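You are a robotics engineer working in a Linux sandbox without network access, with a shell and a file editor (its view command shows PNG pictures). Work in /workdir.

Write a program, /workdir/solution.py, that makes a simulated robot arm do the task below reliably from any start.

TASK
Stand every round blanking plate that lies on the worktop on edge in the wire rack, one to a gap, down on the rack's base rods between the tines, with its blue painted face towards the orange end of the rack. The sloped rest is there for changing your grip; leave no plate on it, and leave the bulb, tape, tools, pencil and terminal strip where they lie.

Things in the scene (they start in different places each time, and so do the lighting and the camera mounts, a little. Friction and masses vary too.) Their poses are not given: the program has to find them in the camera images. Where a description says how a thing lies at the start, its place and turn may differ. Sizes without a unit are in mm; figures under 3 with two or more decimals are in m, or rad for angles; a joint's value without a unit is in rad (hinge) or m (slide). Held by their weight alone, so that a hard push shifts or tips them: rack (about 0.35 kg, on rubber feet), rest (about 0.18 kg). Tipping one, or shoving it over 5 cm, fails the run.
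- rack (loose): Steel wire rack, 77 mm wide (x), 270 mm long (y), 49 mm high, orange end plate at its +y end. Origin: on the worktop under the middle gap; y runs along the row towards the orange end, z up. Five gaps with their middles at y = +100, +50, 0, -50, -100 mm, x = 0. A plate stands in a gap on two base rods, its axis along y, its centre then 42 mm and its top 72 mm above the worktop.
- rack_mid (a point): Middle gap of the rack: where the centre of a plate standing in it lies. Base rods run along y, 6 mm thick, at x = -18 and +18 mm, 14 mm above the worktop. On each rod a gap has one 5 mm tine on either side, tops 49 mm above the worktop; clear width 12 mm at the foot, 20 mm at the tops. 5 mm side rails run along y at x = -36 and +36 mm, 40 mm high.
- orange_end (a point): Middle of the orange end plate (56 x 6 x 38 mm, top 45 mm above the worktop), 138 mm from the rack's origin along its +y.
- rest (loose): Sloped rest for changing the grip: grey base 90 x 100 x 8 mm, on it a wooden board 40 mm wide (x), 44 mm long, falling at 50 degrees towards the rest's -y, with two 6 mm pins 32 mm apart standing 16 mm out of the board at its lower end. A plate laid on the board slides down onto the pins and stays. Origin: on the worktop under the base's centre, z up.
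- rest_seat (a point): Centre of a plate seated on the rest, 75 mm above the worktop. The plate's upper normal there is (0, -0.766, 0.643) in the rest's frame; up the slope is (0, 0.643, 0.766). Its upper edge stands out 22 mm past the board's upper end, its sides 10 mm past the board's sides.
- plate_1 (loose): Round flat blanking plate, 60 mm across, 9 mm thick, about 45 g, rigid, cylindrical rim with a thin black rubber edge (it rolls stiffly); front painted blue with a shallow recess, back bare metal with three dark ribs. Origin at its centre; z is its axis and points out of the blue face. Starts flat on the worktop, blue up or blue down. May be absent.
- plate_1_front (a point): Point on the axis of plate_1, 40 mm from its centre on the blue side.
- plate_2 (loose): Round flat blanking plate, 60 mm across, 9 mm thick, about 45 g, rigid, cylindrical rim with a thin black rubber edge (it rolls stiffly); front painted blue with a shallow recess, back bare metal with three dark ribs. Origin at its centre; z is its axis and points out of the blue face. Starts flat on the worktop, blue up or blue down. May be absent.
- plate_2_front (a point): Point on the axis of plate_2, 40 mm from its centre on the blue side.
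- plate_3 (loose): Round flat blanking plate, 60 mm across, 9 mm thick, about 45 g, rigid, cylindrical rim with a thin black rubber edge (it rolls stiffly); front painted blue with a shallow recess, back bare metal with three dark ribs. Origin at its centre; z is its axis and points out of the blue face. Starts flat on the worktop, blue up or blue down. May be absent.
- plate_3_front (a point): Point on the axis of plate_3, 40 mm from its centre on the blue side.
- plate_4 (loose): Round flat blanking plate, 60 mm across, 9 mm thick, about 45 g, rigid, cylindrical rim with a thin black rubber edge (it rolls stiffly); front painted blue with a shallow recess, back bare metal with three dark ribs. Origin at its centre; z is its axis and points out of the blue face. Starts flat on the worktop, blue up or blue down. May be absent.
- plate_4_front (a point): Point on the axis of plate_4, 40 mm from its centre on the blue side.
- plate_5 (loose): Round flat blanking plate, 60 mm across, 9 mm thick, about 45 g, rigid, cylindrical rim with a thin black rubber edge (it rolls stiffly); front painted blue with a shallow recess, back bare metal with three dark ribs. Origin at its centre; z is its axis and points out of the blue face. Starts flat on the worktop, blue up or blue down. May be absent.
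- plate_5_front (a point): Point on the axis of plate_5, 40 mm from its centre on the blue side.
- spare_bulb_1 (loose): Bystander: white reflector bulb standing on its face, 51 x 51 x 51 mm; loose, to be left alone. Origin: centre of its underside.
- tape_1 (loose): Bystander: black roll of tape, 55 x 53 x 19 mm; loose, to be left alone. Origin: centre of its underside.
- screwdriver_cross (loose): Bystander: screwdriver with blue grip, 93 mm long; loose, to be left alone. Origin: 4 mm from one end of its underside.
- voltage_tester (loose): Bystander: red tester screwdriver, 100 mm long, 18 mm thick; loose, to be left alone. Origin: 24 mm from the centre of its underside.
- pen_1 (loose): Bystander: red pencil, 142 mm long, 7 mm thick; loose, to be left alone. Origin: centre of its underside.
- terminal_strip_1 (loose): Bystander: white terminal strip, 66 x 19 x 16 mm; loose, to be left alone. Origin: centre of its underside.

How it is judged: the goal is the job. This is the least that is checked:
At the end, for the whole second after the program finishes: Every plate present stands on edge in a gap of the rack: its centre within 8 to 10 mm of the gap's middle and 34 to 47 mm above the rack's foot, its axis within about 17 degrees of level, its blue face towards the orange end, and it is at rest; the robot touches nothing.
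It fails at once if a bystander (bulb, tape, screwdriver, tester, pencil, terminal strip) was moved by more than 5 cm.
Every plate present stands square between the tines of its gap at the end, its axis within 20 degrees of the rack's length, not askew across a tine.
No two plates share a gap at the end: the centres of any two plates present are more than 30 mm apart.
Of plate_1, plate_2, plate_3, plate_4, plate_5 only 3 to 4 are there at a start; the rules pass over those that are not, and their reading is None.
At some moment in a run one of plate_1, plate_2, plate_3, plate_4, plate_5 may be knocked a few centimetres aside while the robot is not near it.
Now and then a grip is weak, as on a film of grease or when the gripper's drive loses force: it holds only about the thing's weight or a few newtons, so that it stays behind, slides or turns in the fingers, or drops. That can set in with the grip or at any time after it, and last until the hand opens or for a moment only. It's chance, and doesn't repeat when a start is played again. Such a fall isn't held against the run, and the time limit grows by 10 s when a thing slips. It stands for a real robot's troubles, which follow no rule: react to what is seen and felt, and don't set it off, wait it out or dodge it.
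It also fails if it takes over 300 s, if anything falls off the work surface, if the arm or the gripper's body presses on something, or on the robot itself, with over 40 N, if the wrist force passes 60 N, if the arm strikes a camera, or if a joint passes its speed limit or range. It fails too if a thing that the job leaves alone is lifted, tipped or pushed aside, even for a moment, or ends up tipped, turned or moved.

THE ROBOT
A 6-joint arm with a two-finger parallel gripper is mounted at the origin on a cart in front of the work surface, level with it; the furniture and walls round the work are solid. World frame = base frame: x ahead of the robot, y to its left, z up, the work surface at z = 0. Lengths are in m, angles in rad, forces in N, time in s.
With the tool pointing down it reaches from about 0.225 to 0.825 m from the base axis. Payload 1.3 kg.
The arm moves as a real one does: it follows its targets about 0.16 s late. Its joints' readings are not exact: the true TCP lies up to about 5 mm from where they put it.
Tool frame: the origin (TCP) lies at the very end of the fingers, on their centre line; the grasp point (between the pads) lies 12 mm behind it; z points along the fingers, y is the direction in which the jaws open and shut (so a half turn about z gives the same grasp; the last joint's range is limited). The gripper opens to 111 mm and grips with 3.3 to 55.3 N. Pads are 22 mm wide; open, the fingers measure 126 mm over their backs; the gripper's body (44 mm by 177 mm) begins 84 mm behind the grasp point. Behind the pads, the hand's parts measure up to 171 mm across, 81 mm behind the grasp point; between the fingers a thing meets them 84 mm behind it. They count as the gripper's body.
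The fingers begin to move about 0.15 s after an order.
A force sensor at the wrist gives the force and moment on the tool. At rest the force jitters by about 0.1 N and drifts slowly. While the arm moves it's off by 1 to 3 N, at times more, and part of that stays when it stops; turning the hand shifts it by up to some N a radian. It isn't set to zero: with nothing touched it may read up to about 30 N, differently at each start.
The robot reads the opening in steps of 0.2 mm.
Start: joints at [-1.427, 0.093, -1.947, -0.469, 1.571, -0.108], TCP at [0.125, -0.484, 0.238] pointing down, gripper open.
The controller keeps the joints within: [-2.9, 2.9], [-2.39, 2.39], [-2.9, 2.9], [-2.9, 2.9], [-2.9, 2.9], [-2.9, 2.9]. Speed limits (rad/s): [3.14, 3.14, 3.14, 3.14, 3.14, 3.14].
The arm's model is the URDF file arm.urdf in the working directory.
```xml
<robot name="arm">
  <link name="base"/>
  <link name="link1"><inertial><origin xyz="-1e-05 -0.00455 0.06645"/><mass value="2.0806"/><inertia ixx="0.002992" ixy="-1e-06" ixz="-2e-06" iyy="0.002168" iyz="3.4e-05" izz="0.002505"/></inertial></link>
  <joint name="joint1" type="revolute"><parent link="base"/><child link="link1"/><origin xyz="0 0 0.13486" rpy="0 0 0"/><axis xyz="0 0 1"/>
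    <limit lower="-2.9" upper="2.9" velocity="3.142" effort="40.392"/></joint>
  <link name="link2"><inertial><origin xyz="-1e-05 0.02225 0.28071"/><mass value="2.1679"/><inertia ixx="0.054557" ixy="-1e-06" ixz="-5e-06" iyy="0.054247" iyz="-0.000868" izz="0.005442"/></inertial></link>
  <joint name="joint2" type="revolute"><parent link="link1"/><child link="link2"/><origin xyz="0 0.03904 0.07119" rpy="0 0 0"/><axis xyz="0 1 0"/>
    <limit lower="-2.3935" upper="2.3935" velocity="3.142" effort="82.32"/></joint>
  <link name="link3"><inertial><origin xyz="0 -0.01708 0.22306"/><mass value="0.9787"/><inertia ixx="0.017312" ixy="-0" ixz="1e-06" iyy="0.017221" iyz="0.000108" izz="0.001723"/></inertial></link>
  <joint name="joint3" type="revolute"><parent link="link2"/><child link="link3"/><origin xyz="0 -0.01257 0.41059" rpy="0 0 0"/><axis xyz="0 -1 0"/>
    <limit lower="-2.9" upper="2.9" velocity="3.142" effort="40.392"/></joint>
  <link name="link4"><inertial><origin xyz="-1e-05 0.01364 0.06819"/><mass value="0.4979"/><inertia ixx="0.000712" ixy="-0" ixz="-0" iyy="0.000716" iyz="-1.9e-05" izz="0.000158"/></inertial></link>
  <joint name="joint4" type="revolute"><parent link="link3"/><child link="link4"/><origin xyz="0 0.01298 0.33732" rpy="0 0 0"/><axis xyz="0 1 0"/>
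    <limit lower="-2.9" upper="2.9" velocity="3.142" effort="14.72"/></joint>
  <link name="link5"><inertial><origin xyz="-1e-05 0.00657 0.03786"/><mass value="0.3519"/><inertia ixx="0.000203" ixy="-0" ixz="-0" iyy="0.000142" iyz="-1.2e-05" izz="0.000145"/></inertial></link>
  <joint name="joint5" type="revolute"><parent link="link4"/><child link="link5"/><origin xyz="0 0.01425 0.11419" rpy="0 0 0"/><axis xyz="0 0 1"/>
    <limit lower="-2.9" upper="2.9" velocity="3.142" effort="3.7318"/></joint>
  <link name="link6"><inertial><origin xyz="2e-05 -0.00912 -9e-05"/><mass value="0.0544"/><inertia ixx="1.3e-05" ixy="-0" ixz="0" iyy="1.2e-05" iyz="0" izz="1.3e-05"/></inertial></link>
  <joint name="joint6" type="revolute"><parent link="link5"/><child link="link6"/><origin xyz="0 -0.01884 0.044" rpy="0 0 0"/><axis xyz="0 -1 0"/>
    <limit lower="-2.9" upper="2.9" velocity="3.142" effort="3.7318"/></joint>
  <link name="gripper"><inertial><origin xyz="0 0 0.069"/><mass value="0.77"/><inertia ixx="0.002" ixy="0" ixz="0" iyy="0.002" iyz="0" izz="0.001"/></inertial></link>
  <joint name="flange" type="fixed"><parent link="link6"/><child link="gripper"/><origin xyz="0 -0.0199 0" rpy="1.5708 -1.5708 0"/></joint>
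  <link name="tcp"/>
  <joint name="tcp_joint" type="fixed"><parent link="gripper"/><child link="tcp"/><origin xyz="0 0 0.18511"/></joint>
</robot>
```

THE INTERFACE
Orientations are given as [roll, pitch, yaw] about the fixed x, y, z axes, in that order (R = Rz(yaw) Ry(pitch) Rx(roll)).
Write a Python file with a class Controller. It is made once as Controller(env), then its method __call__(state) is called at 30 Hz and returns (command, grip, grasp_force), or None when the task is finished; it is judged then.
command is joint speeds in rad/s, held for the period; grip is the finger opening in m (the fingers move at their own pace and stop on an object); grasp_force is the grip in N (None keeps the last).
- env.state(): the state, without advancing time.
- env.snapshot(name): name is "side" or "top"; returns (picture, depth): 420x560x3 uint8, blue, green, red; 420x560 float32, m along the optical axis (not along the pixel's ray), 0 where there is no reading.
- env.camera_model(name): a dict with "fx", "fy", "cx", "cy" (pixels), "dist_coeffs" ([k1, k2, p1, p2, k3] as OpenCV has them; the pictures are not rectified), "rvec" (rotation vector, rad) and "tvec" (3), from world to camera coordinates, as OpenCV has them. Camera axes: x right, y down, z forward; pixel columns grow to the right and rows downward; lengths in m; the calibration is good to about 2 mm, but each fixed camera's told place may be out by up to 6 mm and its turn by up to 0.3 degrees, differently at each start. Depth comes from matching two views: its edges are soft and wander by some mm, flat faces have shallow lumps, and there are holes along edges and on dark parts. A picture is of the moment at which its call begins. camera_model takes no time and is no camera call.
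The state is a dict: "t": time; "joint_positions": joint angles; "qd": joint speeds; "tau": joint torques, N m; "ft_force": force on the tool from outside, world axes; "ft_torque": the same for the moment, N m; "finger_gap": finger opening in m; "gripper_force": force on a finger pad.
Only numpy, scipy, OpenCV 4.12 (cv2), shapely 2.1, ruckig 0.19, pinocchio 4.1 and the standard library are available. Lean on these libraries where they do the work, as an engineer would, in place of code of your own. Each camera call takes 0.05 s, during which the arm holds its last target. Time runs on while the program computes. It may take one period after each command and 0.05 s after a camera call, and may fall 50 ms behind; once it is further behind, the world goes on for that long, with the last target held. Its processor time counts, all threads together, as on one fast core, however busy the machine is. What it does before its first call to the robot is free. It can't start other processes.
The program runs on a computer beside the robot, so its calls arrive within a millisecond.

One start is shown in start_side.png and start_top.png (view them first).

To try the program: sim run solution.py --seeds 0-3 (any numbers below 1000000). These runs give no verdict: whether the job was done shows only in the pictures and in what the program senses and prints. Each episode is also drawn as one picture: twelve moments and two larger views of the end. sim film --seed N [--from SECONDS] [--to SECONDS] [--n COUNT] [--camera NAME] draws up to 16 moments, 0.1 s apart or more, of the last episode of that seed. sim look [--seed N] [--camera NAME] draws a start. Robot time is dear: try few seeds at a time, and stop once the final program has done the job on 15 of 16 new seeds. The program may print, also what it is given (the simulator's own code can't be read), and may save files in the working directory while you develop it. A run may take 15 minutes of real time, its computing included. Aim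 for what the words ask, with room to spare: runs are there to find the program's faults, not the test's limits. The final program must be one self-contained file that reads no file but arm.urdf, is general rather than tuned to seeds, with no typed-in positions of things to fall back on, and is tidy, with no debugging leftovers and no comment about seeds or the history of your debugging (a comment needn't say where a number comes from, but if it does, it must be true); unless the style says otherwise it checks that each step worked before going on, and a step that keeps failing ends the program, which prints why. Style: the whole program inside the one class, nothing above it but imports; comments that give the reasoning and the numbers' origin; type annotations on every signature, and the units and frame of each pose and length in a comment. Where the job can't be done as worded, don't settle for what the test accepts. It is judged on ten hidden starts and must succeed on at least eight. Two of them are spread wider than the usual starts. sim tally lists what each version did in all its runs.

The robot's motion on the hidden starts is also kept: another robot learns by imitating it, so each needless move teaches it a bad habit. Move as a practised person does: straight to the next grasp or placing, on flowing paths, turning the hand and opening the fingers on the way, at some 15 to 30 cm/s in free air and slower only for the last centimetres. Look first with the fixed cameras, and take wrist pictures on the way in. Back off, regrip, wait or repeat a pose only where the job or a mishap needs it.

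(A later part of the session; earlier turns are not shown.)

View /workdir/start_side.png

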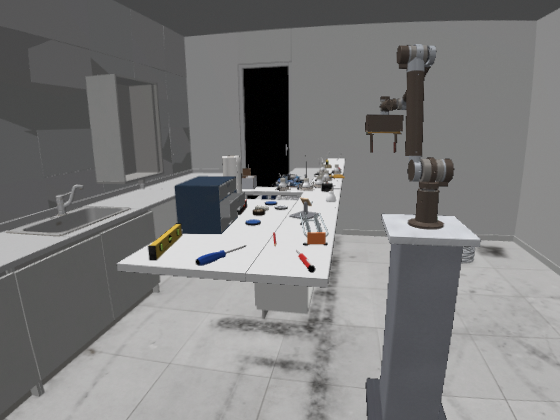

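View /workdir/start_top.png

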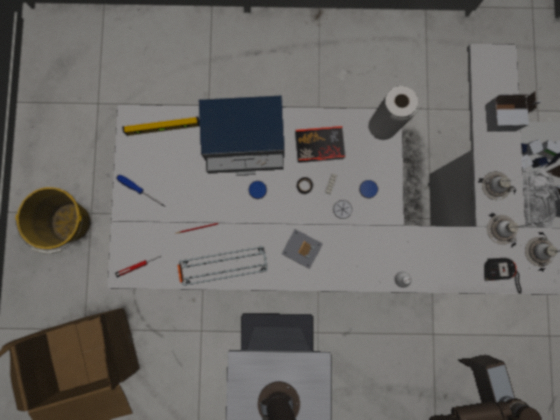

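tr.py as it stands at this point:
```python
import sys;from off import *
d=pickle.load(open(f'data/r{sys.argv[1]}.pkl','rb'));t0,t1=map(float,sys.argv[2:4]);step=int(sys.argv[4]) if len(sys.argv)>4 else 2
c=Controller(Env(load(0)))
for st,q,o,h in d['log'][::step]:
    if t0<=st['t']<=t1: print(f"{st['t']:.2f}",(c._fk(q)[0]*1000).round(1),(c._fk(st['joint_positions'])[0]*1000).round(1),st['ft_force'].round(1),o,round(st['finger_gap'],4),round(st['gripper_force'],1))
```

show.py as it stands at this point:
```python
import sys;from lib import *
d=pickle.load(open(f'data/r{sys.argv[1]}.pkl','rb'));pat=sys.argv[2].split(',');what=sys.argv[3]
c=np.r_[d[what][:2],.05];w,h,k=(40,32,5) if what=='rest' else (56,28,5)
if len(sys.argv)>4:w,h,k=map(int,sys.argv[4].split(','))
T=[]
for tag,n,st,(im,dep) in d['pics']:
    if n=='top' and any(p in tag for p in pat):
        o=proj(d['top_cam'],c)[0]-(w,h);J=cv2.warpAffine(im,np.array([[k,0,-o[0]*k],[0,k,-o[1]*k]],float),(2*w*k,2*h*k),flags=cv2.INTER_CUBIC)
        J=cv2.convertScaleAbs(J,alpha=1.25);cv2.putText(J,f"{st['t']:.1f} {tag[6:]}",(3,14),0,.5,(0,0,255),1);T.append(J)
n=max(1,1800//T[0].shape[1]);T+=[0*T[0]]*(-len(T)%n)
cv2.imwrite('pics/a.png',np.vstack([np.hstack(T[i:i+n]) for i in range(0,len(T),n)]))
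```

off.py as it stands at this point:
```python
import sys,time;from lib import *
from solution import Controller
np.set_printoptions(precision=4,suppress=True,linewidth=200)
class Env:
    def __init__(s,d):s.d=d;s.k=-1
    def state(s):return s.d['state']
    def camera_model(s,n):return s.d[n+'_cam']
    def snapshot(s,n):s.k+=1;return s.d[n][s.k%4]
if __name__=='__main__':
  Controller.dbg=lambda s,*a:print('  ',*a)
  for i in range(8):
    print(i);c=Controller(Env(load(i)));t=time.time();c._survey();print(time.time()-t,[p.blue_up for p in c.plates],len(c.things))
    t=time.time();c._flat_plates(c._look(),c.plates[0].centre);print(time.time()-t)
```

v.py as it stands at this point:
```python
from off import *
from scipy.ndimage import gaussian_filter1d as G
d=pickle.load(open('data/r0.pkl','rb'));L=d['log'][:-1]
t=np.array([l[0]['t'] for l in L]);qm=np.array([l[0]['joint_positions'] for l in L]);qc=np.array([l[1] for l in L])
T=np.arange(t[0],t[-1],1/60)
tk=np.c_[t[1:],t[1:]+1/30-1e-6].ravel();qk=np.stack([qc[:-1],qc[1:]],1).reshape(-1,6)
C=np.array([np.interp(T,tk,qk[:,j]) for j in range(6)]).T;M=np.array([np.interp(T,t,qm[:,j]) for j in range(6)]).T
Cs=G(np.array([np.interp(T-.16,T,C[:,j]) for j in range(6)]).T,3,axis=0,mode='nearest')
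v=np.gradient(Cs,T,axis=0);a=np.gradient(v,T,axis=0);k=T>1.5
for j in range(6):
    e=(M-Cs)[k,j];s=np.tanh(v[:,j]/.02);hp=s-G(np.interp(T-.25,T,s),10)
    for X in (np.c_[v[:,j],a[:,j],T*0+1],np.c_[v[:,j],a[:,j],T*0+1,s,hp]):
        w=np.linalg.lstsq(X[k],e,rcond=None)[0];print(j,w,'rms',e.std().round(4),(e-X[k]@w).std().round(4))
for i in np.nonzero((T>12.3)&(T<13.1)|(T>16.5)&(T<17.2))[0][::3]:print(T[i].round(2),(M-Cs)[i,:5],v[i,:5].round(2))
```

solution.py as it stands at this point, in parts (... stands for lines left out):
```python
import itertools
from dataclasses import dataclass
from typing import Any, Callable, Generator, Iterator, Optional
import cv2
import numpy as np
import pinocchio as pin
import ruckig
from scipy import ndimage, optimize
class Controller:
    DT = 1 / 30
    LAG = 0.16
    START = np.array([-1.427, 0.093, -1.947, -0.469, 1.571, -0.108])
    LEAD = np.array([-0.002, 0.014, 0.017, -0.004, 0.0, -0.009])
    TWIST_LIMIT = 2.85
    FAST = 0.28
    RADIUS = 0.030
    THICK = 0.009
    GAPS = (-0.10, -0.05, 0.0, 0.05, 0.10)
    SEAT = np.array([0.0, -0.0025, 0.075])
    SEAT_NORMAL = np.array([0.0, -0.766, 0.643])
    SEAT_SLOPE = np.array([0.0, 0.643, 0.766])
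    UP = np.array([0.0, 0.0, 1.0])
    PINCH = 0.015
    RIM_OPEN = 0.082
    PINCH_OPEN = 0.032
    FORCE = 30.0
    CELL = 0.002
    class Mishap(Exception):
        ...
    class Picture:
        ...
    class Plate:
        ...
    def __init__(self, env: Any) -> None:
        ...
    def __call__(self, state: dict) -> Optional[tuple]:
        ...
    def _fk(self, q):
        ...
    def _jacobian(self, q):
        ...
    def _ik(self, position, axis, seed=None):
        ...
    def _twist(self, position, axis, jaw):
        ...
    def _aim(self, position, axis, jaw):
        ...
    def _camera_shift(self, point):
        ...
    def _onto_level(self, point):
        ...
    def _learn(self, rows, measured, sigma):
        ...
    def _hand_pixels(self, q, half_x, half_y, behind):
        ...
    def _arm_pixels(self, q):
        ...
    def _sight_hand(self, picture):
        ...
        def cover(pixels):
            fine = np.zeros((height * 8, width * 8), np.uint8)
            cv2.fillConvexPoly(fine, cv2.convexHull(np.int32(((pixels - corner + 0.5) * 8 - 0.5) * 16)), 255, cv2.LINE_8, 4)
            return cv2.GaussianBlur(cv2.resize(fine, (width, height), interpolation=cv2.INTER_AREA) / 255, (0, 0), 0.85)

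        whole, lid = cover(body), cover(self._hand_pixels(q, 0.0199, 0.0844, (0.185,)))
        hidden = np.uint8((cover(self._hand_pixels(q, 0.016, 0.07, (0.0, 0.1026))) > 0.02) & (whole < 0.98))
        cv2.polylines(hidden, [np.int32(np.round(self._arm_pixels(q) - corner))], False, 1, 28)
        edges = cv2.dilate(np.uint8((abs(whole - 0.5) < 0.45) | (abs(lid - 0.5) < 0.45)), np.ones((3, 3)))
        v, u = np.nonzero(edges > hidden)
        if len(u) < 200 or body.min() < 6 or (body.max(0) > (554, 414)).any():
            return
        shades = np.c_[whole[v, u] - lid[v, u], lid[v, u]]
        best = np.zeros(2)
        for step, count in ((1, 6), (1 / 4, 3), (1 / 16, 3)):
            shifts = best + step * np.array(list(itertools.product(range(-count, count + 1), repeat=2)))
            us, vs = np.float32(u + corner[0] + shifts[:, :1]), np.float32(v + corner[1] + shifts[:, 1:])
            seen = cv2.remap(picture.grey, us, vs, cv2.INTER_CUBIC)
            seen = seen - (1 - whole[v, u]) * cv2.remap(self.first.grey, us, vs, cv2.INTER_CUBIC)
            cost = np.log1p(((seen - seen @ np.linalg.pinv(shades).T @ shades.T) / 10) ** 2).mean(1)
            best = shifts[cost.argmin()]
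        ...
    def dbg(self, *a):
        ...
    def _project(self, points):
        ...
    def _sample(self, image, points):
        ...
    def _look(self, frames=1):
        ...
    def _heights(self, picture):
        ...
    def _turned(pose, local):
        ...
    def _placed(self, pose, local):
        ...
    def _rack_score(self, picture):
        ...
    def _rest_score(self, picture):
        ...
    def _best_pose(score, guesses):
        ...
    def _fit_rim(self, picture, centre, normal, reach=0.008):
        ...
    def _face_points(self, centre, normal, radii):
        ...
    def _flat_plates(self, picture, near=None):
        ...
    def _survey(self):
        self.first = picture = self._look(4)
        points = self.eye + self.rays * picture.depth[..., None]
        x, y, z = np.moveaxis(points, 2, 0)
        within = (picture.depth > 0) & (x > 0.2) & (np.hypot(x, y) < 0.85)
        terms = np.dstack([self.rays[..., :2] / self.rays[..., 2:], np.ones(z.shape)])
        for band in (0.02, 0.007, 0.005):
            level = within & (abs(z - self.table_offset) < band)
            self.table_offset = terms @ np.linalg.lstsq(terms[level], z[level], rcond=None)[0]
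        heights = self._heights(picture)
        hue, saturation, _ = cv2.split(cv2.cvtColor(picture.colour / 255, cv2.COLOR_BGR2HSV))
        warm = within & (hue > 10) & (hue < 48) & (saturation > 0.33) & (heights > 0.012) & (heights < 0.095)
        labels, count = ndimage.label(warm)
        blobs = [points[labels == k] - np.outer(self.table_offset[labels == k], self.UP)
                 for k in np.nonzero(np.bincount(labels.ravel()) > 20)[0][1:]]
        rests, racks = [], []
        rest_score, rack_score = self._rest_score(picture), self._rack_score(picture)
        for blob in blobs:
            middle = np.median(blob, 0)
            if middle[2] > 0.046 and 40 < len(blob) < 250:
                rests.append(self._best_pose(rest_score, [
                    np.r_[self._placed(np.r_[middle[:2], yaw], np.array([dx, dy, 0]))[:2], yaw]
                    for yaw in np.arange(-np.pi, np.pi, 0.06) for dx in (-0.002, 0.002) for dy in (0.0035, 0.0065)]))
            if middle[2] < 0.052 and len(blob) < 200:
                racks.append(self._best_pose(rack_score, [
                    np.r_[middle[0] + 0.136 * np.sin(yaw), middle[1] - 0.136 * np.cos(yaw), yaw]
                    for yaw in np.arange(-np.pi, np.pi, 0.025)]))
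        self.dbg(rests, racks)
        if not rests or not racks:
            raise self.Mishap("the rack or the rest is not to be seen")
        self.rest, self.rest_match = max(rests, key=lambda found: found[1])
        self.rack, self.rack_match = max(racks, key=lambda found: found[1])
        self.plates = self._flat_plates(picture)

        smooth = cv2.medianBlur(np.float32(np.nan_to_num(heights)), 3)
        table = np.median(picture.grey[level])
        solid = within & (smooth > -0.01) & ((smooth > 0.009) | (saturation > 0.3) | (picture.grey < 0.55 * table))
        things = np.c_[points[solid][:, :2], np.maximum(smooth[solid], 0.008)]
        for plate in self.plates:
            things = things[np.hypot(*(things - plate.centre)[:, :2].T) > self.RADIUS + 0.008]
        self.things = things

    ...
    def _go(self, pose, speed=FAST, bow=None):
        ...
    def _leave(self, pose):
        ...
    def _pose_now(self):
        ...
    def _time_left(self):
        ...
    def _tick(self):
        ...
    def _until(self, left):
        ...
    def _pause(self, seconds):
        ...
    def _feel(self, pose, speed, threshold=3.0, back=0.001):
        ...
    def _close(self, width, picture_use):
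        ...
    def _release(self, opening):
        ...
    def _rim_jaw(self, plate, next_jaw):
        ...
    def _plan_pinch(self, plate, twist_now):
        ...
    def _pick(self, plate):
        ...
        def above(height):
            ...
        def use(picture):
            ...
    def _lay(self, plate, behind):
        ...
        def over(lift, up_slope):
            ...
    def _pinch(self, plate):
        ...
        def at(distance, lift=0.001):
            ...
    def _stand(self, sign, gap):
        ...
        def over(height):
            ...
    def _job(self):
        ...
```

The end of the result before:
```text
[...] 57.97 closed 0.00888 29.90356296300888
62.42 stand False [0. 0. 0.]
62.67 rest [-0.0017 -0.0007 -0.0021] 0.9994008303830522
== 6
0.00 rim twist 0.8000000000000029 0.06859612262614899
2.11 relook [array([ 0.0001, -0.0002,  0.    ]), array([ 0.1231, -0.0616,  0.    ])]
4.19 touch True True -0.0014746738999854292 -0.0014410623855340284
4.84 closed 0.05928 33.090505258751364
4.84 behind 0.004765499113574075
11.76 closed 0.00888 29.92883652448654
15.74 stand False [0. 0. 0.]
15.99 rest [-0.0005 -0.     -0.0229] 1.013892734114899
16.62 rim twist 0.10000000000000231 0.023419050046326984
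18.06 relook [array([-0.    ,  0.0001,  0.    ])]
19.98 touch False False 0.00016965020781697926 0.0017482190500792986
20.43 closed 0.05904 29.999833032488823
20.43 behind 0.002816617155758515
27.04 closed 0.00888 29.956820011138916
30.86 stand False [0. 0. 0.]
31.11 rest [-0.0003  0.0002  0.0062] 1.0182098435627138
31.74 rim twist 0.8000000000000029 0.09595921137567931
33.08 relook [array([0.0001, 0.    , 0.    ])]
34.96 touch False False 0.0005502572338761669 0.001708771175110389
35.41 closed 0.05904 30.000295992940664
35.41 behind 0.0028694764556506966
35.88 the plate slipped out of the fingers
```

```bash
cd /workdir; cat data/r1.txt; python3 tr.py 1 3 5.2 3; python3 show.py 1 _ rest 150,90,3; python3 tr.py 6 35.3 36.1 1; python3 tr.py 2 11.3 12.6 1; grep -h hand data/r[2-6].txt | awk '{$1="";print}' | head -70 | paste - - 
```

View /workdir/pics/a.png

```text
0.00 [(array([0.426 , 0.0582, 0.1826]), np.float64(5.776330471038818))] [(array([ 0.8813, -0.0673,  1.6868]), np.float64(22.91368865966797)), (array([0.5846, 0.1982, 0.223 ]), np.float64(56.72393035888672)), (array([ 0.5454, -0.6843,  1.7623]), np.float64(15.835243225097656))]
0.00 rim twist 0.8000000000000029 0.03567143136988539
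2.06 hand [ 16.5 -17.8] surprise [ 16.5 -17.8] 0.62
2.06 relook [array([-0.    ,  0.0001,  0.    ]), array([0.0346, 0.1074, 0.    ])]
4.01 touch True True -0.0014565481147169879 -1.8976330663289043e-05
4.47 hand [-1.7  8.9] surprise [-19.2  26.3] 0.43
4.47 rack [ 0.     -0.0003  0.0003] 1.0334972042062596
5.09 closed 0.00048 0.0
5.09 the fingers closed to 0.5 mm, not to 60 mm
3.04 [ 480.8 -337.8   14.3] [ 484.4 -333.9   21.3] [ 0.2 -6.3 -2.8] 0.082 0.0821 0.0
3.14 [ 480.8 -337.8   12.3] [ 483.8 -334.7   18.3] [ 0.3 -6.  -2.6] 0.082 0.0821 0.0
3.24 [ 480.8 -337.8   10.3] [ 483.5 -334.6   15.2] [ 0.3 -5.9 -3. ] 0.082 0.0821 0.0
3.34 [ 480.8 -337.8    8.3] [ 482.8 -335.1   12.5] [-0.3 -6.1 -2.9] 0.082 0.0821 0.0
3.44 [ 480.7 -337.8    6.3] [ 481.9 -336.    10.1] [ 0.1 -6.4 -2.2] 0.082 0.0821 0.0
3.54 [ 480.7 -337.8    4.3] [ 481.3 -336.7    7.8] [ 0.2 -6.1 -3.3] 0.082 0.0821 0.0
3.64 [ 480.7 -337.7    2.3] [ 481.  -337.2    5.7] [ 0.6 -6.4 -3.1] 0.082 0.0821 0.0
3.74 [ 480.7 -337.7    0.3] [ 480.7 -337.4    3.7] [ 0.4 -6.  -2.8] 0.082 0.0821 0.0
3.84 [ 480.7 -337.7   -1.7] [ 480.6 -337.5    1.7] [-0.  -6.  -2.8] 0.082 0.0821 0.0
3.94 [ 480.7 -337.7   -3.7] [ 480.6 -337.5   -0.4] [ 0.2 -6.3 -2.7] 0.082 0.0821 0.0
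4.04 [ 480.7 -337.7    0.5] [ 480.8 -338.4   -1.5] [ 0.1 -6.  -0.6] 0.082 0.0821 0.7
4.14 [ 480.7 -337.7    0.5] [ 480.3 -339.2   -1.5] [ 0.5 -6.3 -1.3] 0.082 0.0821 0.0
4.24 [ 480.7 -337.7    0.5] [ 480.3 -339.1   -1.6] [ 1.1 -6.5  0.7] 0.0 0.0821 1.7
4.34 [ 480.7 -337.7    0.5] [ 480.3 -338.8   -1.6] [ 1.1 -6.9  1.3] 0.0 0.0821 1.9
4.44 [ 480.7 -337.7    0.5] [ 479.6 -338.6   -1.6] [-0.4 -6.5  1.5] 0.0 0.0744 2.0
4.59 [ 480.7 -337.7    0.5] [ 478.3 -339.4   -1.6] [-0.5 -6.2 -0.8] 0.0 0.0518 1.0
4.69 [ 480.7 -337.7    0.5] [ 477.5 -340.2   -1.6] [-0.3 -6.4 -2.3] 0.0 0.036 0.3
4.79 [ 480.7 -337.7    0.5] [ 477.5 -340.6   -1.3] [ 0.1 -6.1 -2.5] 0.0 0.0199 0.0
4.89 [ 480.7 -337.7    0.5] [ 477.9 -340.3   -0.7] [ 0.2 -6.3 -2.4] 0.0 0.0048 0.0
4.99 [ 480.7 -337.7    0.5] [ 479.  -339.1   -0.2] [ 0.  -6.8 -2.5] 0.0 0.0005 0.0
5.09 [ 480.7 -337.7    0.5] [ 479.8 -338.1    0.1] [ 0.  -6.2 -2.3] 0.02048 0.0005 0.0
5.19 [ 480.7 -337.7    0.5] [ 480.3 -337.5    0.2] [ 0.2 -6.2 -2. ] 0.02048 0.0005 0.0
35.31 [448.5 -77.7   0.4] [448.5 -77.5   0.5] [-4.7  8.8  1. ] 0.0 0.059 30.0
35.34 [448.5 -77.7   0.4] [448.5 -77.5   0.5] [-4.6  8.6  0.6] 0.0 0.059 30.0
35.38 [448.5 -77.7   0.4] [448.5 -77.5   0.5] [-4.6  8.8  0.5] 0.0 0.059 30.0
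35.41 [448.5 -77.7   0.4] [448.5 -77.5   0.5] [-4.7  8.5  0.5] 0.0 0.059 30.0
35.44 [448.5 -77.7   0.7] [448.5 -77.5   0.5] [-4.4  8.7  0.7] 0.0 0.059 30.0
35.48 [448.5 -77.7   1.4] [448.5 -77.5   0.5] [-4.5  8.7  0.6] 0.0 0.0593 16.8
35.51 [448.5 -77.7   2.5] [448.5 -77.5   0.5] [-4.5  8.6  0.6] 0.0 0.0595 6.6
35.54 [448.5 -77.7   3.8] [448.5 -77.5   0.5] [-4.7  8.8  0.4] 0.0 0.0598 5.1
35.58 [448.5 -77.7   5.1] [448.5 -77.5   0.5] [-4.5  8.4  0.5] 0.0 0.0598 4.8
35.61 [448.5 -77.7   6.4] [448.5 -77.5   0.5] [-4.6  8.6  0.5] 0.0 0.0598 4.7
35.64 [448.6 -77.7   7.7] [448.5 -77.5   0.5] [-4.2  8.3  0.9] 0.0 0.0598 4.7
35.67 [448.6 -77.7   8.7] [448.  -77.3   0.5] [-3.8  8.4 -0.1] 0.0 0.0598 4.7
35.71 [448.6 -77.7   9.5] [447.2 -77.    0.9] [-4.7  8.6 -0.4] 0.0 0.0598 4.7
35.74 [448.6 -77.8  10.4] [447.3 -76.9   2. ] [-4.4  8.7  0.1] 0.0 0.0598 4.7
35.77 [448.6 -77.8  11.8] [447.4 -77.    3.4] [-4.2  8.6  0.3] 0.0 0.0595 4.7
35.81 [448.6 -77.8  14. ] [447.4 -77.    4.7] [-4.4  8.2  0.4] 0.0 0.0593 4.7
35.84 [448.6 -77.8  17.1] [447.2 -76.9   5.8] [-4.2  8.6  0.3] 0.0 0.059 4.6
35.88 [448.6 -77.8  17.1] [447.8 -77.7   8.1] [-5.6  7.8  3.5] 0.0704 0.0504 0.0
35.91 [448.6 -77.8  17.1] [448.4 -76.8  10. ] [-2.4  8.   2.6] 0.0704 0.0398 0.0
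35.94 [448.6 -77.8  17.1] [446.9 -75.7  10.8] [-5.2  9.   0.2] 0.0704 0.029 0.0
35.98 [448.6 -77.8  17.1] [446.9 -75.4  12.3] [-4.5  8.7 -0.1] 0.0704 0.0185 0.0
36.01 [448.6 -77.8  17.1] [447.8 -75.2  14.1] [-3.6  8.7  1.6] 0.0704 0.0094 0.0
36.04 [448.6 -77.8  17.1] [447.6 -74.8  14.9] [-4.6  8.7  1.5] 0.0704 0.0072 0.0
36.08 [448.6 -77.8  17.1] [447.2 -74.5  15.1] [-4.7  9.   1. ] 0.0704 0.0101 0.0
11.30 [586.9 -52.9  85.8] [586.9 -54.   86. ] [-0.2 -0.4 -9.7] 0.0 0.0245 0.0
11.33 [586.9 -52.9  85.8] [586.9 -54.   86. ] [-0.3 -0.4 -9.9] 0.0 0.0197 0.0
11.42 [586.9 -52.9  85.8] [586.9 -54.   85.9] [-0.1 -0.5 -9.7] 0.0 0.0089 30.0
11.45 [586.9 -52.9  85.8] [586.8 -53.9  85.9] [ -0.3  -0.6 -10. ] 0.0 0.0089 30.0
11.48 [586.9 -52.9  85.8] [586.9 -53.9  85.9] [ -0.1  -0.5 -10. ] 0.0 0.0089 30.0
11.52 [587.  -52.9  85.9] [586.9 -53.9  85.9] [ -0.   -0.6 -10.1] 0.0 0.0089 30.0
11.55 [587.  -52.8  86.1] [586.9 -53.9  85.9] [-0.1 -0.5 -9.9] 0.0 0.0089 30.0
11.58 [587.1 -52.5  86.7] [586.9 -53.9  85.9] [  0.   -0.6 -10.3] 0.0 0.0089 30.0
11.62 [587.2 -52.   87.7] [586.9 -53.9  85.9] [ -0.1  -0.4 -10.2] 0.0 0.0089 30.0
11.65 [587.4 -51.5  88.9] [586.9 -53.9  85.9] [-0.3 -0.6 -9.9] 0.0 0.0089 30.0
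11.68 [587.6 -50.9  90.1] [586.9 -53.9  85.9] [ -0.2  -0.8 -10.2] 0.0 0.0089 30.0
11.72 [587.7 -50.4  91.3] [586.8 -53.8  85.9] [ -0.   -0.7 -10. ] 0.0 0.0089 30.0
11.75 [587.9 -49.8  92.4] [586.7 -53.6  85.8] [ 0.3 -0.5 -9.9] 0.0 0.0089 30.0
11.78 [588.  -49.4  93.3] [586.4 -53.4  85.8] [ 0.7 -0.6 -9.2] 0.0 0.0089 30.0
11.82 [588.1 -49.1  94. ] [585.9 -53.1  85.8] [ 0.7 -0.8 -8.8] 0.0 0.0089 30.0
11.85 [588.2 -48.7  94.8] [585.4 -52.8  85.6] [ 0.4 -0.9 -9. ] 0.0 0.0089 30.0
11.88 [588.4 -48.1  96. ] [585.1 -52.3  85.6] [ 0.3 -1.3 -9.6] 0.0 0.0089 30.0
11.92 [588.7 -47.2  98. ] [584.7 -51.7  85.8] [-0.3 -0.8 -9.9] 0.0 0.0089 30.0
11.95 [589.1 -45.9 100.7] [584.6 -51.3  86.3] [-0.3 -0.7 -9.9] 0.0 0.0089 30.0
11.98 [589.5 -44.3 104. ] [584.8 -50.8  87.4] [ -0.6  -0.1 -10.4] 0.0 0.0089 30.0
12.02 [590.1 -42.6 107.7] [585.2 -50.5  89.1] [ -0.4  -0.6 -11.1] 0.0 0.0089 30.0
12.05 [590.6 -40.8 111.5] [586.  -50.   91.6] [ -0.3  -0.6 -11. ] 0.0 0.0089 30.0
12.08 [591.1 -39.  115.2] [586.9 -49.5  94.7] [ -0.3  -0.1 -11.1] 0.0 0.0089 30.0
12.12 [591.6 -37.2 118.7] [588.  -48.8  98.3] [ -0.1  -0.8 -11.6] 0.0 0.0089 30.0
12.15 [591.9 -35.3 121.9] [589.2 -47.6 102.4] [  0.2  -0.6 -10.6] 0.0 0.0089 30.0
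12.18 [592.1 -33.4 124.5] [590.4 -45.6 106.5] [  0.6  -0.3 -10. ] 0.0 0.0089 30.0
12.22 [592.  -31.3 126.4] [591.4 -43.3 110.4] [ 0.7 -0.6 -9.7] 0.0 0.0089 30.0
12.25 [591.8 -29.  127.7] [592.1 -41.2 114.1] [  0.5  -0.7 -10.3] 0.0 0.0089 30.0
12.28 [591.3 -26.4 128.6] [592.5 -39.  117.4] [-0.1 -0.7 -9.5] 0.0 0.0089 30.0
12.32 [590.7 -23.4 129.3] [592.7 -36.9 120.3] [-0.  -0.6 -9.9] 0.0 0.0089 30.0
12.35 [589.9 -20.  130. ] [592.6 -34.7 122.7] [ 0.  -0.2 -9.8] 0.0 0.0089 30.0
12.38 [589.  -16.  130.7] [592.3 -32.5 124.6] [-0.5 -0.4 -9.8] 0.0 0.0089 30.0
12.42 [588.  -11.5 131.5] [591.8 -30.2 126. ] [-0.3 -0.4 -9.9] 0.0 0.0089 30.0
12.45 [586.9  -6.6 132.4] [591.1 -27.6 127.1] [ -0.2  -0.4 -10. ] 0.0 0.0089 30.0
12.48 [585.7  -1.3 133.3] [590.3 -24.8 128. ] [ -0.3  -1.5 -11. ] 0.0 0.0089 30.0
12.52 [584.5   4.2 134.2] [589.9 -21.6 129.1] [  0.1  -1.5 -11.3] 0.0 0.0089 30.0
12.55 [583.3   9.8 135. ] [589.7 -18.2 130.7] [ -0.3  -1.3 -11. ] 0.0 0.0089 30.0
12.58 [582.   15.3 135.8] [589.7 -14.3 132.6] [ -0.3  -1.5 -11.1] 0.0 0.0089 30.0
 hand [5.1 1.2] surprise [5.1 1.2] 0.32	 hand [6.4 2.9] surprise [0.9 1.7] 0.14
 hand [7. 2.4] surprise [0.9 0.4] 0.24	 hand [7. 2.7] surprise [0.4 0.3] 0.22
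 hand [5.8 4.4] surprise [-0.5 0.6] 0.26	 hand [6. 4.1] surprise [-0.1 0.1] 0.26
 hand [5. 5.4] surprise [0.2 0.8] 0.41	 hand [5.3 5.5] surprise [0.1 0.6] 0.5
 hand [5.6 5.4] surprise [-0.4 1.1] 0.32	 hand [8. 3.8] surprise [0.8 0.1] 0.4
 hand [7.2 2.4] surprise [ 0.3 -0.2] 0.24	 hand [6.9 2.5] surprise [ 0. -0.2] 0.23
 hand [5.8 4.6] surprise [-0.4 -0.1] 0.24	 hand [6.1 4.5] surprise [-0.2 -0. ] 0.23
 hand [5.2 5.1] surprise [0.2 0.1] 0.39	 hand [5.3 5.3] surprise [0. 0.4] 0.44
 hand [6.2 5. ] surprise [-0.1 1.2] 0.29	 hand [8.1 3.5] surprise [0.5 0.5] 0.25
 hand [6.8 2.3] surprise [-0.1 -0.4] 0.65	 hand [6.8 2.7] surprise [-0.2 -0. ] 0.69
 hand [5.8 4.4] surprise [-0.3 -0.4] 0.25	 hand [6.1 4.5] surprise [-0.2 -0.1] 0.26
 hand [5.3 4.9] surprise [0.2 0.2] 0.4	 hand [5.6 5. ] surprise [0.2 0.3] 0.46
 hand [1.1 2.6] surprise [1.1 2.6] 0.54	 hand [0.8 2.8] surprise [-0.6 0.2] 0.42
 hand [1.4 2.6] surprise [ 0.6 -0.4] 0.24	 hand [1.5 2.6] surprise [ 0.2 -0.1] 0.2
 hand [0.2 3.7] surprise [-1.1 0.8] 0.35	 hand [0.4 3.9] surprise [-0.4 0.6] 0.36
 hand [0.9 2.7] surprise [ 0.6 -0.9] 0.32	 hand [1.1 2.9] surprise [ 0.5 -0.5] 0.31
 hand [1.3 2.6] surprise [ 0.4 -0.2] 0.19	 hand [1.1 2.8] surprise [-0.1 0.1] 0.17
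 hand [1.3 2.6] surprise [ 0.1 -0.3] 0.25	 hand [1.3 2.6] surprise [ 0.1 -0.2] 0.19
 hand [0.2 3.8] surprise [-0.6 0.7] 0.34	 hand [0.4 3.9] surprise [-0.4 0.7] 0.36
 hand [0.9 2.9] surprise [ 0.3 -0.3] 0.4	 hand [1.1 3. ] surprise [ 0.4 -0.2] 0.33
 hand [1. 3.1] surprise [0.1 0.2] 0.28	 hand [1.3 3. ] surprise [0.1 0.1] 0.43
 hand [1.3 2.5] surprise [ 0.1 -0.3] 0.27	 hand [1.5 2.6] surprise [ 0.3 -0.3] 0.22
 hand [0.4 4. ] surprise [-0.4 0.8] 0.36	 hand [0.4 4.1] surprise [-0.4 0.8] 0.37
 hand [1. 3.] surprise [ 0.4 -0.1] 0.34	 hand [1.4 3.2] surprise [ 0.6 -0.1] 0.33
 hand [-2. 7.2] surprise [-2. 7.2] 0.48	 hand [17.3 -9.9] surprise [ 19.2 -16.9] 0.56
 hand [-2.8 5.8] surprise [-0.9 -1.1] 0.35	 hand [-2.7 5.9] surprise [-0.2 -0.2] 0.28
 hand [-3.2 7.4] surprise [-0.6 2.1] 0.13	 hand [-2.9 7.5] surprise [0. 0.9] 0.16
 hand [-3.2 5.9] surprise [ 0.1 -1.1] 0.45	 hand [-3.1 6. ] surprise [ 0.2 -0.6] 0.44
 hand [-3. 6.3] surprise [-0.1 -0.2] 0.27	 hand [-3.3 6.7] surprise [-0.6 0. ] 0.24
 hand [-2.8 6. ] surprise [-0.1 -0.6] 0.35	 hand [-2.7 6.1] surprise [ 0. -0.4] 0.31
 hand [-3. 7.5] surprise [-0. 1.2] 0.14	 hand [-3.1 7.5] surprise [-0.1 1. ] 0.22
 hand [-2.9 5.9] surprise [ 0.3 -0.6] 0.42	 hand [-2.9 6.1] surprise [ 0.2 -0.5] 0.46
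 hand [-2.6 5.9] surprise [ 0.1 -0.5] 0.31	 hand [-3.2 6.7] surprise [-0.6 0.1] 0.24
 hand [-2.6 6. ] surprise [ 0.1 -0.5] 0.36	 hand [-2.7 5.9] surprise [ 0. -0.6] 0.3
 hand [-3. 7.5] surprise [-0.1 1.1] 0.19	 hand [-3.1 7.5] surprise [-0.1 1. ] 0.25
```

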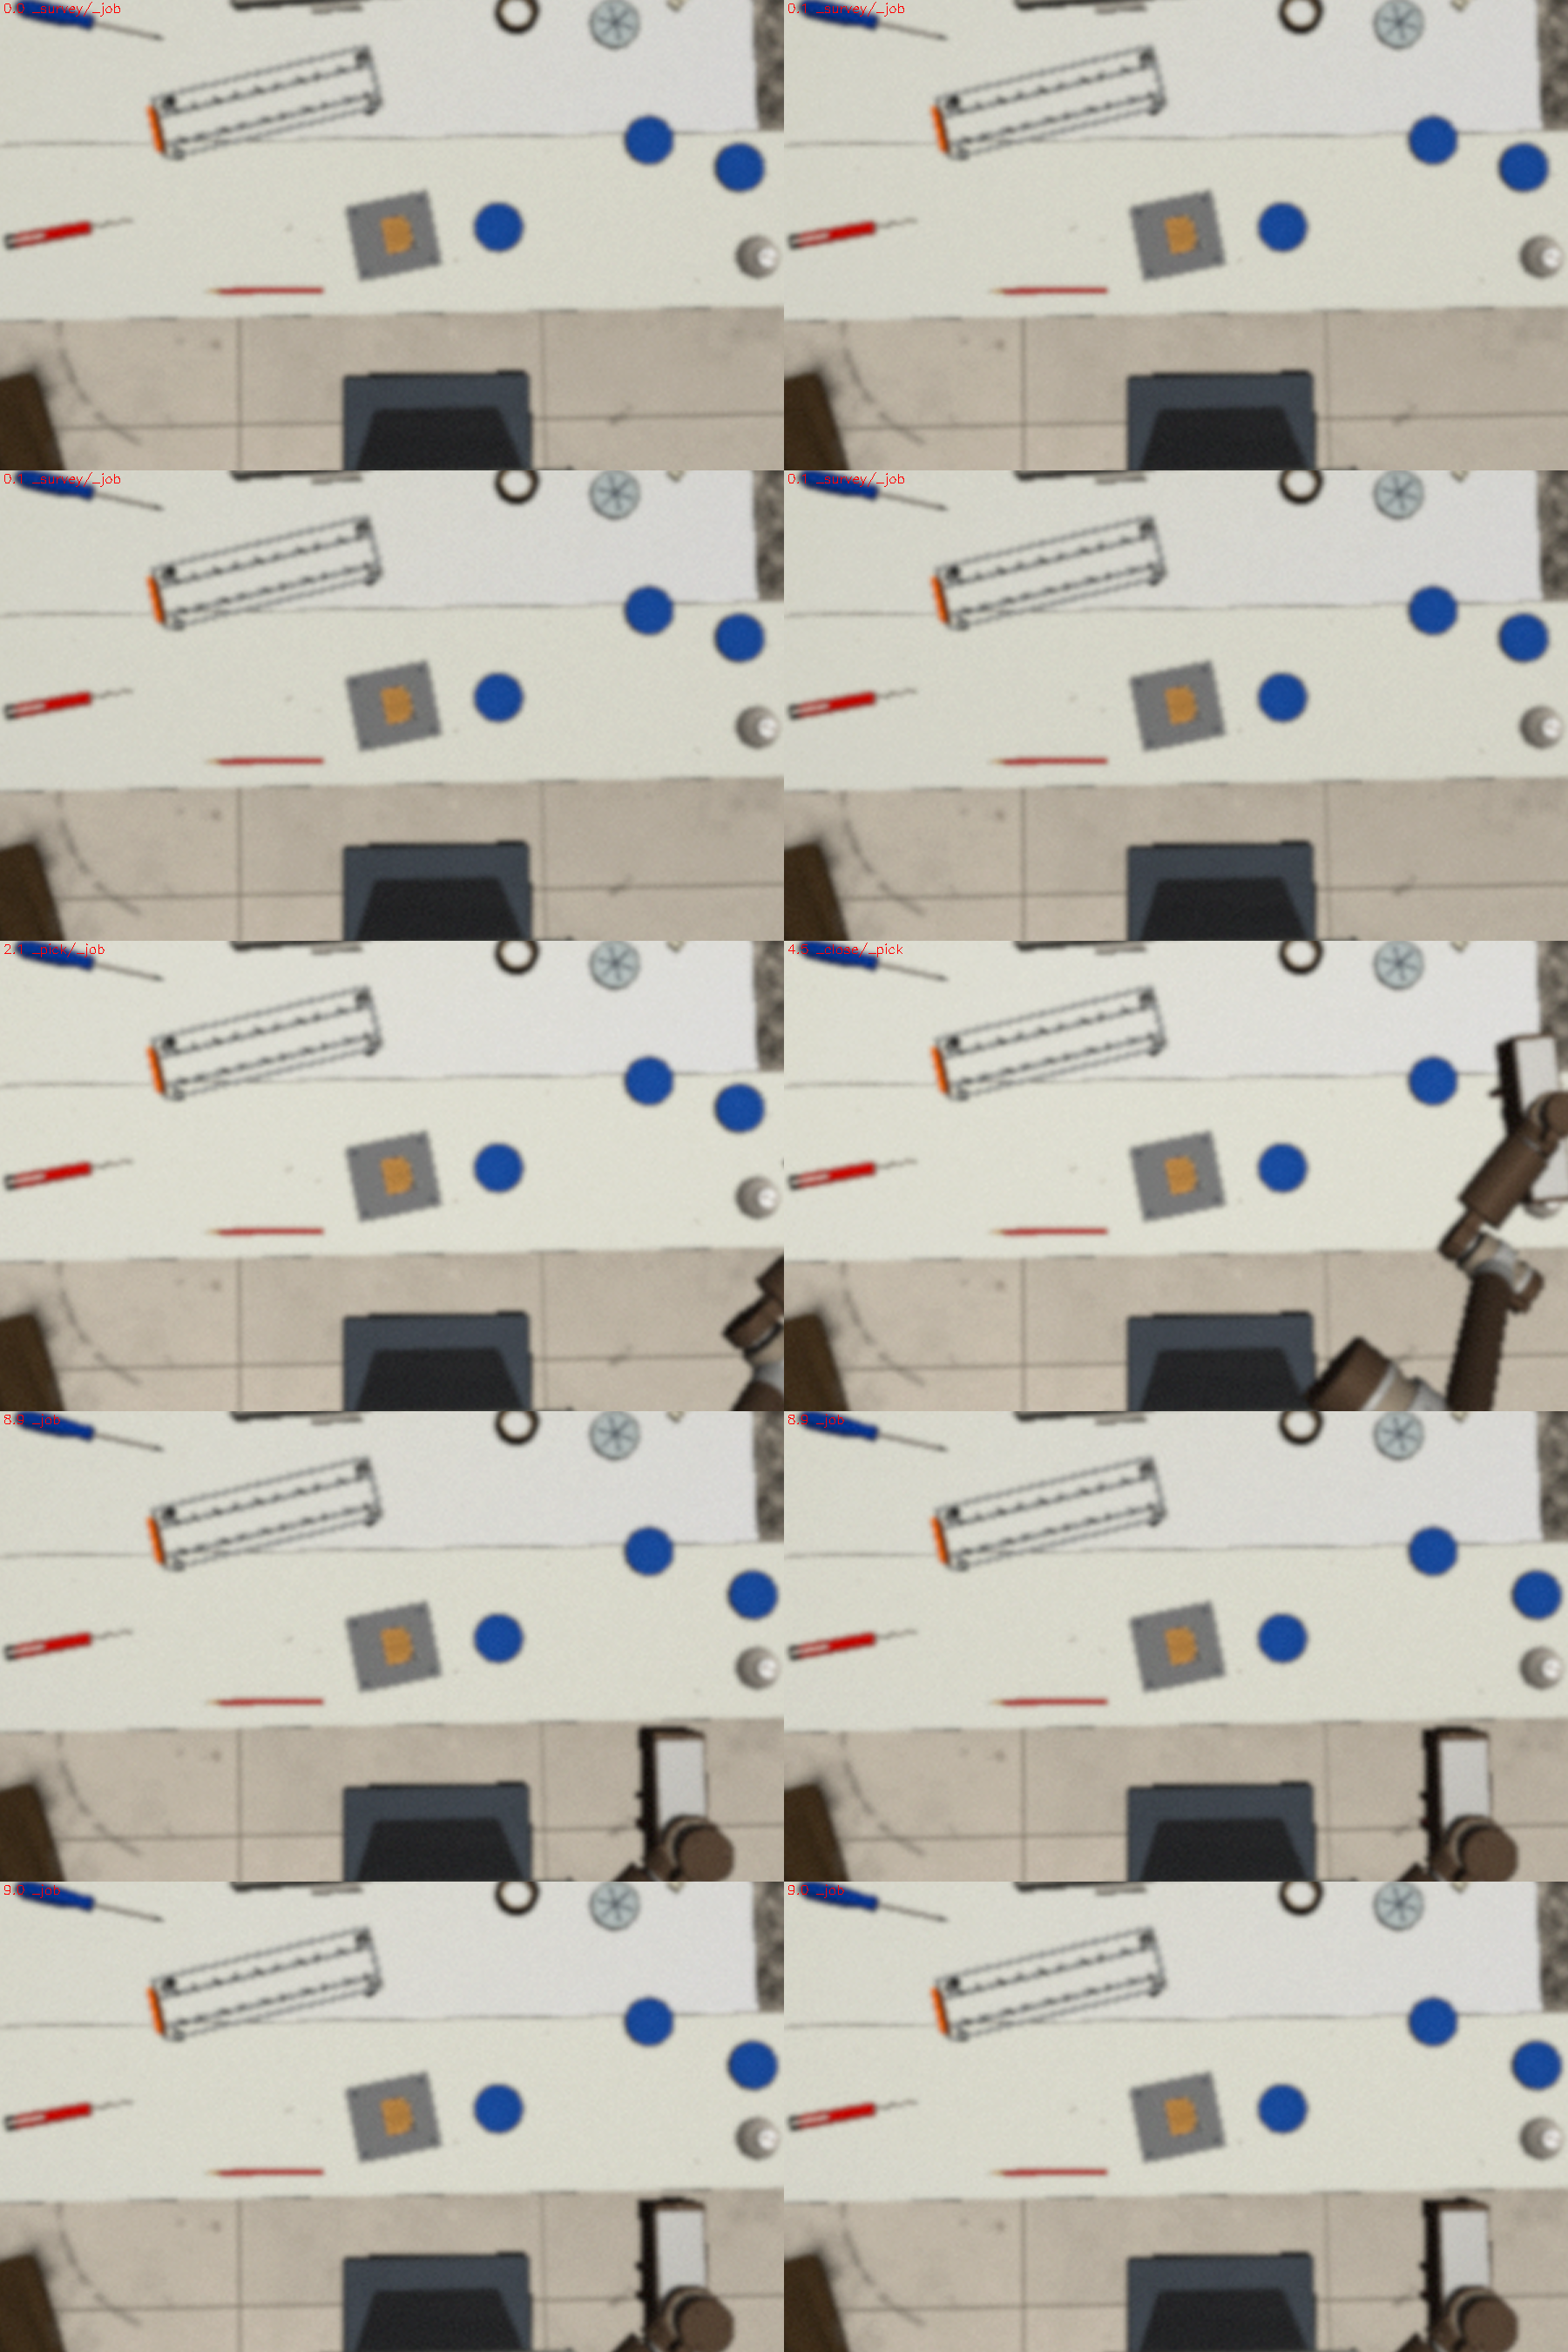

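```bash
cd /workdir; ls -la data/*.pkl | tail -7; python3 - <<'E'
s=open('solution.py').read()
a=s.index("            seen = cv2.remap(picture.grey");b=s.index("            best = shifts[")
s=s[:a]+'''            seen, empty = (cv2.remap(image.grey, us, vs, cv2.INTER_CUBIC) for image in (picture, self.first))
            hand = seen - (1 - whole[v, u]) * empty
            fitted = np.minimum(hand @ np.linalg.pinv(shades).T, [0.4 * self.white, 255])
            misfit = np.log1p(((hand - fitted @ shades.T) / 10) ** 2).mean(1)
            cost = misfit / np.log1p(((seen - empty) / 10) ** 2).mean(1)
'''+s[b:]
s=s.replace("table = np.median(picture.grey[level])","self.white = table = np.median(picture.grey[level])")
open('solution.py','w').write(s)
E
cat >> off.py <<'E'
def replay(i):
    d=pickle.load(open(f'data/r{i}.pkl','rb'))
    pics=[p for p in d['pics'] if p[1]=='top']
    c=Controller(Env(dict(state=pics[0][2],top=[p[3] for p in pics[:4]],top_cam=d['top_cam'])));c._survey()
    return d,c,[(t,st['t'],c.Picture(np.float32(im),np.float32(im).mean(2),np.float32(dep),st['joint_positions'])) for t,n,st,(im,dep) in pics[4:]]
E
cat > v.py <<'E'
from off import *
import os
for i in range(7):
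    try: d,c,P=replay(i)
    except Exception as e: print(i,e);continue
    out=[];c.dbg=lambda *a:out.append(f'{a[1]}{a[4]}')
    for tag,t,p in P: c._sight_hand(p)
    print(i,' '.join(out))
d,c,P=replay(2);L=d['log'][:-1]
t=np.array([l[0]['t'] for l in L]);qm=np.array([l[0]['joint_positions'] for l in L]);qc=np.array([l[1] for l in L]);tau=np.array([l[0]['tau'] for l in L])
for k in np.nonzero((t>11.45)&(t<12.4))[0]:
    k0=np.searchsorted(t,11.45);print(t[k].round(2),((qc[k]-qc[k0])[:5]*1e3).round(1),((qm[k]-qc[k0])[:5]*1e3).round(1),tau[k,:4].round(2))
E
python3 v.py
```

```text
-rw-r--r-- 1 agent agent 59951518 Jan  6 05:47 data/r0.pkl
-rw-r--r-- 1 agent agent 18235224 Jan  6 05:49 data/r1.pkl
-rw-r--r-- 1 agent agent 59982998 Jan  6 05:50 data/r2.pkl
-rw-r--r-- 1 agent agent 59999558 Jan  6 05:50 data/r3.pkl
-rw-r--r-- 1 agent agent 67108864 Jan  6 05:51 data/r4.pkl
-rw-r--r-- 1 agent agent 67108864 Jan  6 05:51 data/r5.pkl
-rw-r--r-- 1 agent agent 48314687 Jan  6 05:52 data/r6.pkl
0 [5.5 1.5]0.14 [5.5 1.6]0.12 [5.6 2. ]0.08 [5.5 2.1]0.07 [5.6 1.9]0.07 [4.7 4.5]0.06 [4.6 4.2]0.07 [4.6 4.2]0.26 [4.9 4.1]0.25 [5.4 3.2]0.14 [5.7 2.8]0.14 [5.6 2. ]0.08 [5.7 2.1]0.06 [5.6 1.9]0.07 [4.7 4.5]0.09 [4.8 4.1]0.12 [4.5 4.4]0.35 [4.4 4.2]0.29 [5.1 3.6]0.15 [5.7 3. ]0.12 [5.6 2. ]0.26 [5.5 2.2]0.24 [5.6 2. ]0.25 [4.7 4.5]0.13 [4.6 4.1]0.14 [4.8 4.2]0.27 [5.1 4.1]0.26 [4.6 2.7]0.37 [4.6 2.7]0.36 [4.8 2.7]0.37 [4.8 2.7]0.36
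1 [-1.5  8.6]0.24 [-1.7  9.1]0.2 [-1.4  7.9]0.21 [-1.4  7.7]0.23 [-1.5  7.7]0.24 [-1.8  7.8]0.26
2 [5.1 1.2]0.15 [6.4 2.9]0.08 [7.  2.4]0.08 [7.  2.7]0.09 [7.1 2.8]0.08 [5.8 4.4]0.08 [6.  4.1]0.08 [5.  5.4]0.25 [5.1 5.5]0.3 [5.6 5.4]0.18 [8.  3.8]0.17 [7.2 2.4]0.08 [6.9 2.5]0.09 [7.3 3. ]0.08 [5.8 4.6]0.07 [6.1 4.5]0.07 [5.2 5.1]0.25 [5.3 5.3]0.32 [6.1 5. ]0.15 [8.1 3.5]0.11 [7.  2.2]0.2 [6.8 2.7]0.24 [6.9 2.6]0.22 [5.8 4.4]0.08 [6.1 4.5]0.08 [5.3 4.9]0.24 [5.6 5. ]0.29 [5.5 1.6]0.12 [5.5 1.7]0.12 [5.4 1.8]0.12 [5.4 1.8]0.12
3 [1.  2.6]0.31 [0.8 2.8]0.23 [1.3 2.6]0.09 [1.5 2.6]0.08 [1.3 2.6]0.08 [0.2 3.7]0.12 [0.4 3.8]0.13 [0.9 2.7]0.23 [0.9 2.9]0.2 [1.3 2.6]0.2 [1.1 2.8]0.13 [1.3 2.6]0.1 [1.3 2.6]0.07 [1.3 2.6]0.09 [0.2 3.8]0.11 [0.4 3.9]0.12 [0.9 2.9]0.26 [0.9 2.9]0.24 [1.  3.1]0.2 [1.3 3. ]0.23 [1.3 2.5]0.11 [1.5 2.6]0.08 [1.3 2.6]0.08 [0.2 3.8]0.13 [0.4 3.9]0.13 [1. 3.]0.22 [1.2 3.2]0.22 [0.5 2.6]0.27 [0.6 2.6]0.26 [0.6 2.6]0.25 [0.6 2.6]0.25
4 pickle data was truncated
5 pickle data was truncated
6 [2.5 0.3]0.18 [2.5 1.4]0.16 [1.  2.1]0.05 [1.4 1.8]0.04 [1.4 1.9]0.04 [-1.4  2.9]0.06 [-0.9  3. ]0.06 [-3.   2.1]0.28 [-2.7  1.9]0.25 [-0.7  2.7]0.15 [0.8 2.7]0.17 [1.2 2.1]0.05 [1.4 1.8]0.04 [1.2 2.1]0.04 [-1.4  3.1]0.07 [-0.9  2.9]0.06 [-2.6  1.8]0.26 [-2.6  1.9]0.19 [-0.   1.8]0.16 [1.4 0.9]0.14 [1.3 1. ]0.19 [1.4 1.2]0.19 [1.4 1.2]0.19 [1.3 1.3]0.2
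11.48 [0. 0. 0. 0. 0.] [-1.7 -0.2 -0.1 -0.3  0.3] [ 0.91 -9.93  4.56 -2.84]
11.52 [ 0.  -0.1  0.1  0.1  0. ] [-1.7 -0.2 -0.2 -0.3  0.3] [ 1.07 -9.89  4.54 -2.85]
11.55 [ 0.2 -0.4  0.4  1.   0.1] [-1.7 -0.2 -0.1 -0.3  0.4] [ 1.24 -9.87  4.56 -2.84]
11.58 [ 0.7 -1.3  1.4  3.2  0.2] [-1.7 -0.2 -0.1 -0.3  0.3] [ 1.42 -9.92  4.54 -2.84]
11.62 [ 1.4 -2.8  2.9  6.7  0.4] [-1.6 -0.1 -0.2 -0.3  0.2] [  1.61 -10.17   4.64  -2.77]
11.65 [ 2.3 -4.6  4.7 10.9  0.6] [-1.6 -0.1 -0.2 -0.3  0.2] [  1.95 -10.85   4.92  -2.59]
11.68 [ 3.1 -6.3  6.6 15.2  0.8] [-1.6 -0.1 -0.2 -0.3  0.1] [  1.79 -12.23   5.5   -2.11]
11.72 [ 4.  -8.1  8.5 19.5  1.1] [-1.5 -0.1 -0.2 -0.2 -0. ] [  1.81 -14.14   6.35  -1.31]
11.75 [ 4.8 -9.7 10.3 23.6  1.3] [-1.1 -0.1 -0.1  0.5  0. ] [  1.8  -16.4    7.42  -0.94]
11.78 [  5.5 -11.1  11.8  26.9   1.5] [-0.5 -0.3  0.1  2.8 -0.7] [  1.8  -18.92   8.62  -0.84]
11.82 [  6.  -12.1  12.9  29.4   1.6] [ 0.4 -0.4  0.2  6.1 -1.9] [  1.71 -21.55   9.57  -0.77]
11.85 [  6.6 -13.2  14.1  32.2   1.7] [ 1.5 -0.3  0.8 10.4 -3.4] [  1.64 -24.18   9.84  -0.83]
11.88 [  7.5 -14.9  16.1  36.6   2. ] [ 2.2 -0.3  2.  14.6 -3.5] [  1.77 -24.89   9.97  -0.9 ]
11.92 [  9.  -17.8  19.4  43.8   2.4] [ 2.6 -1.1  3.3 18.9 -1.3] [  1.78 -24.96  10.39  -1.02]
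11.95 [ 11.  -21.6  24.   53.6   2.9] [ 2.9 -2.4  4.6 22.8  0.5] [  1.8  -25.22  10.77  -1.08]
11.98 [ 13.4 -26.1  29.5  65.4   3.6] [ 3.3 -4.   6.5 26.8  1.8] [  1.78 -25.77  10.88  -1.1 ]
12.02 [ 16.  -31.   35.8  78.5   4.3] [ 3.8 -6.3  9.1 31.4  1.7] [  1.79 -25.88  11.05  -1.09]
12.05 [ 18.8 -35.9  42.5  92.2   5.1] [ 4.4 -9.5 12.7 37.1  2.2] [  1.81 -25.84  11.06  -1.09]
12.08 [ 21.5 -40.7  49.2 105.7   5.9] [  5.2 -13.4  17.2  44.3   2.4] [  1.81 -25.67  11.    -1.06]
12.12 [ 24.2 -45.3  55.5 118.4   7. ] [  6.2 -18.   22.6  53.    2.5] [  2.7  -25.38  10.89  -1.05]
12.15 [ 26.8 -49.6  61.  129.4   8.6] [  8.1 -23.   28.7  62.9   2.2] [  2.89 -25.02  10.73  -1.  ]
12.18 [ 29.4 -53.5  65.2 138.2  11.2] [ 11.2 -28.2  35.2  73.7   3.4] [  1.99 -24.36  10.51  -0.95]
12.22 [ 31.8 -57.   67.7 144.2  14.8] [ 14.6 -33.3  41.6  85.    4.4] [  1.57 -24.07  10.4   -0.91]
12.25 [ 34.3 -60.3  68.6 147.6  19.7] [ 18.  -38.2  47.6  96.5   5.3] [  1.57 -23.98  10.4   -0.91]
12.28 [ 36.8 -63.7  68.2 149.1  25.8] [ 21.1 -42.7  53.  107.5   6.8] [  1.57 -23.91  10.39  -0.91]
12.32 [ 39.7 -67.3  67.  149.4  33.2] [ 24.1 -47.   57.4 117.3   8.7] [  1.57 -23.87  10.38  -0.88]
12.35 [ 42.9 -71.4  65.2 149.1  42. ] [ 26.9 -51.1  60.8 125.7  11.6] [  1.59 -23.86  10.42  -0.89]
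12.38 [ 46.6 -76.   63.1 148.6  52.1] [ 29.5 -54.9  62.9 132.4  15.2] [  1.68 -23.88  10.5   -0.92]
```

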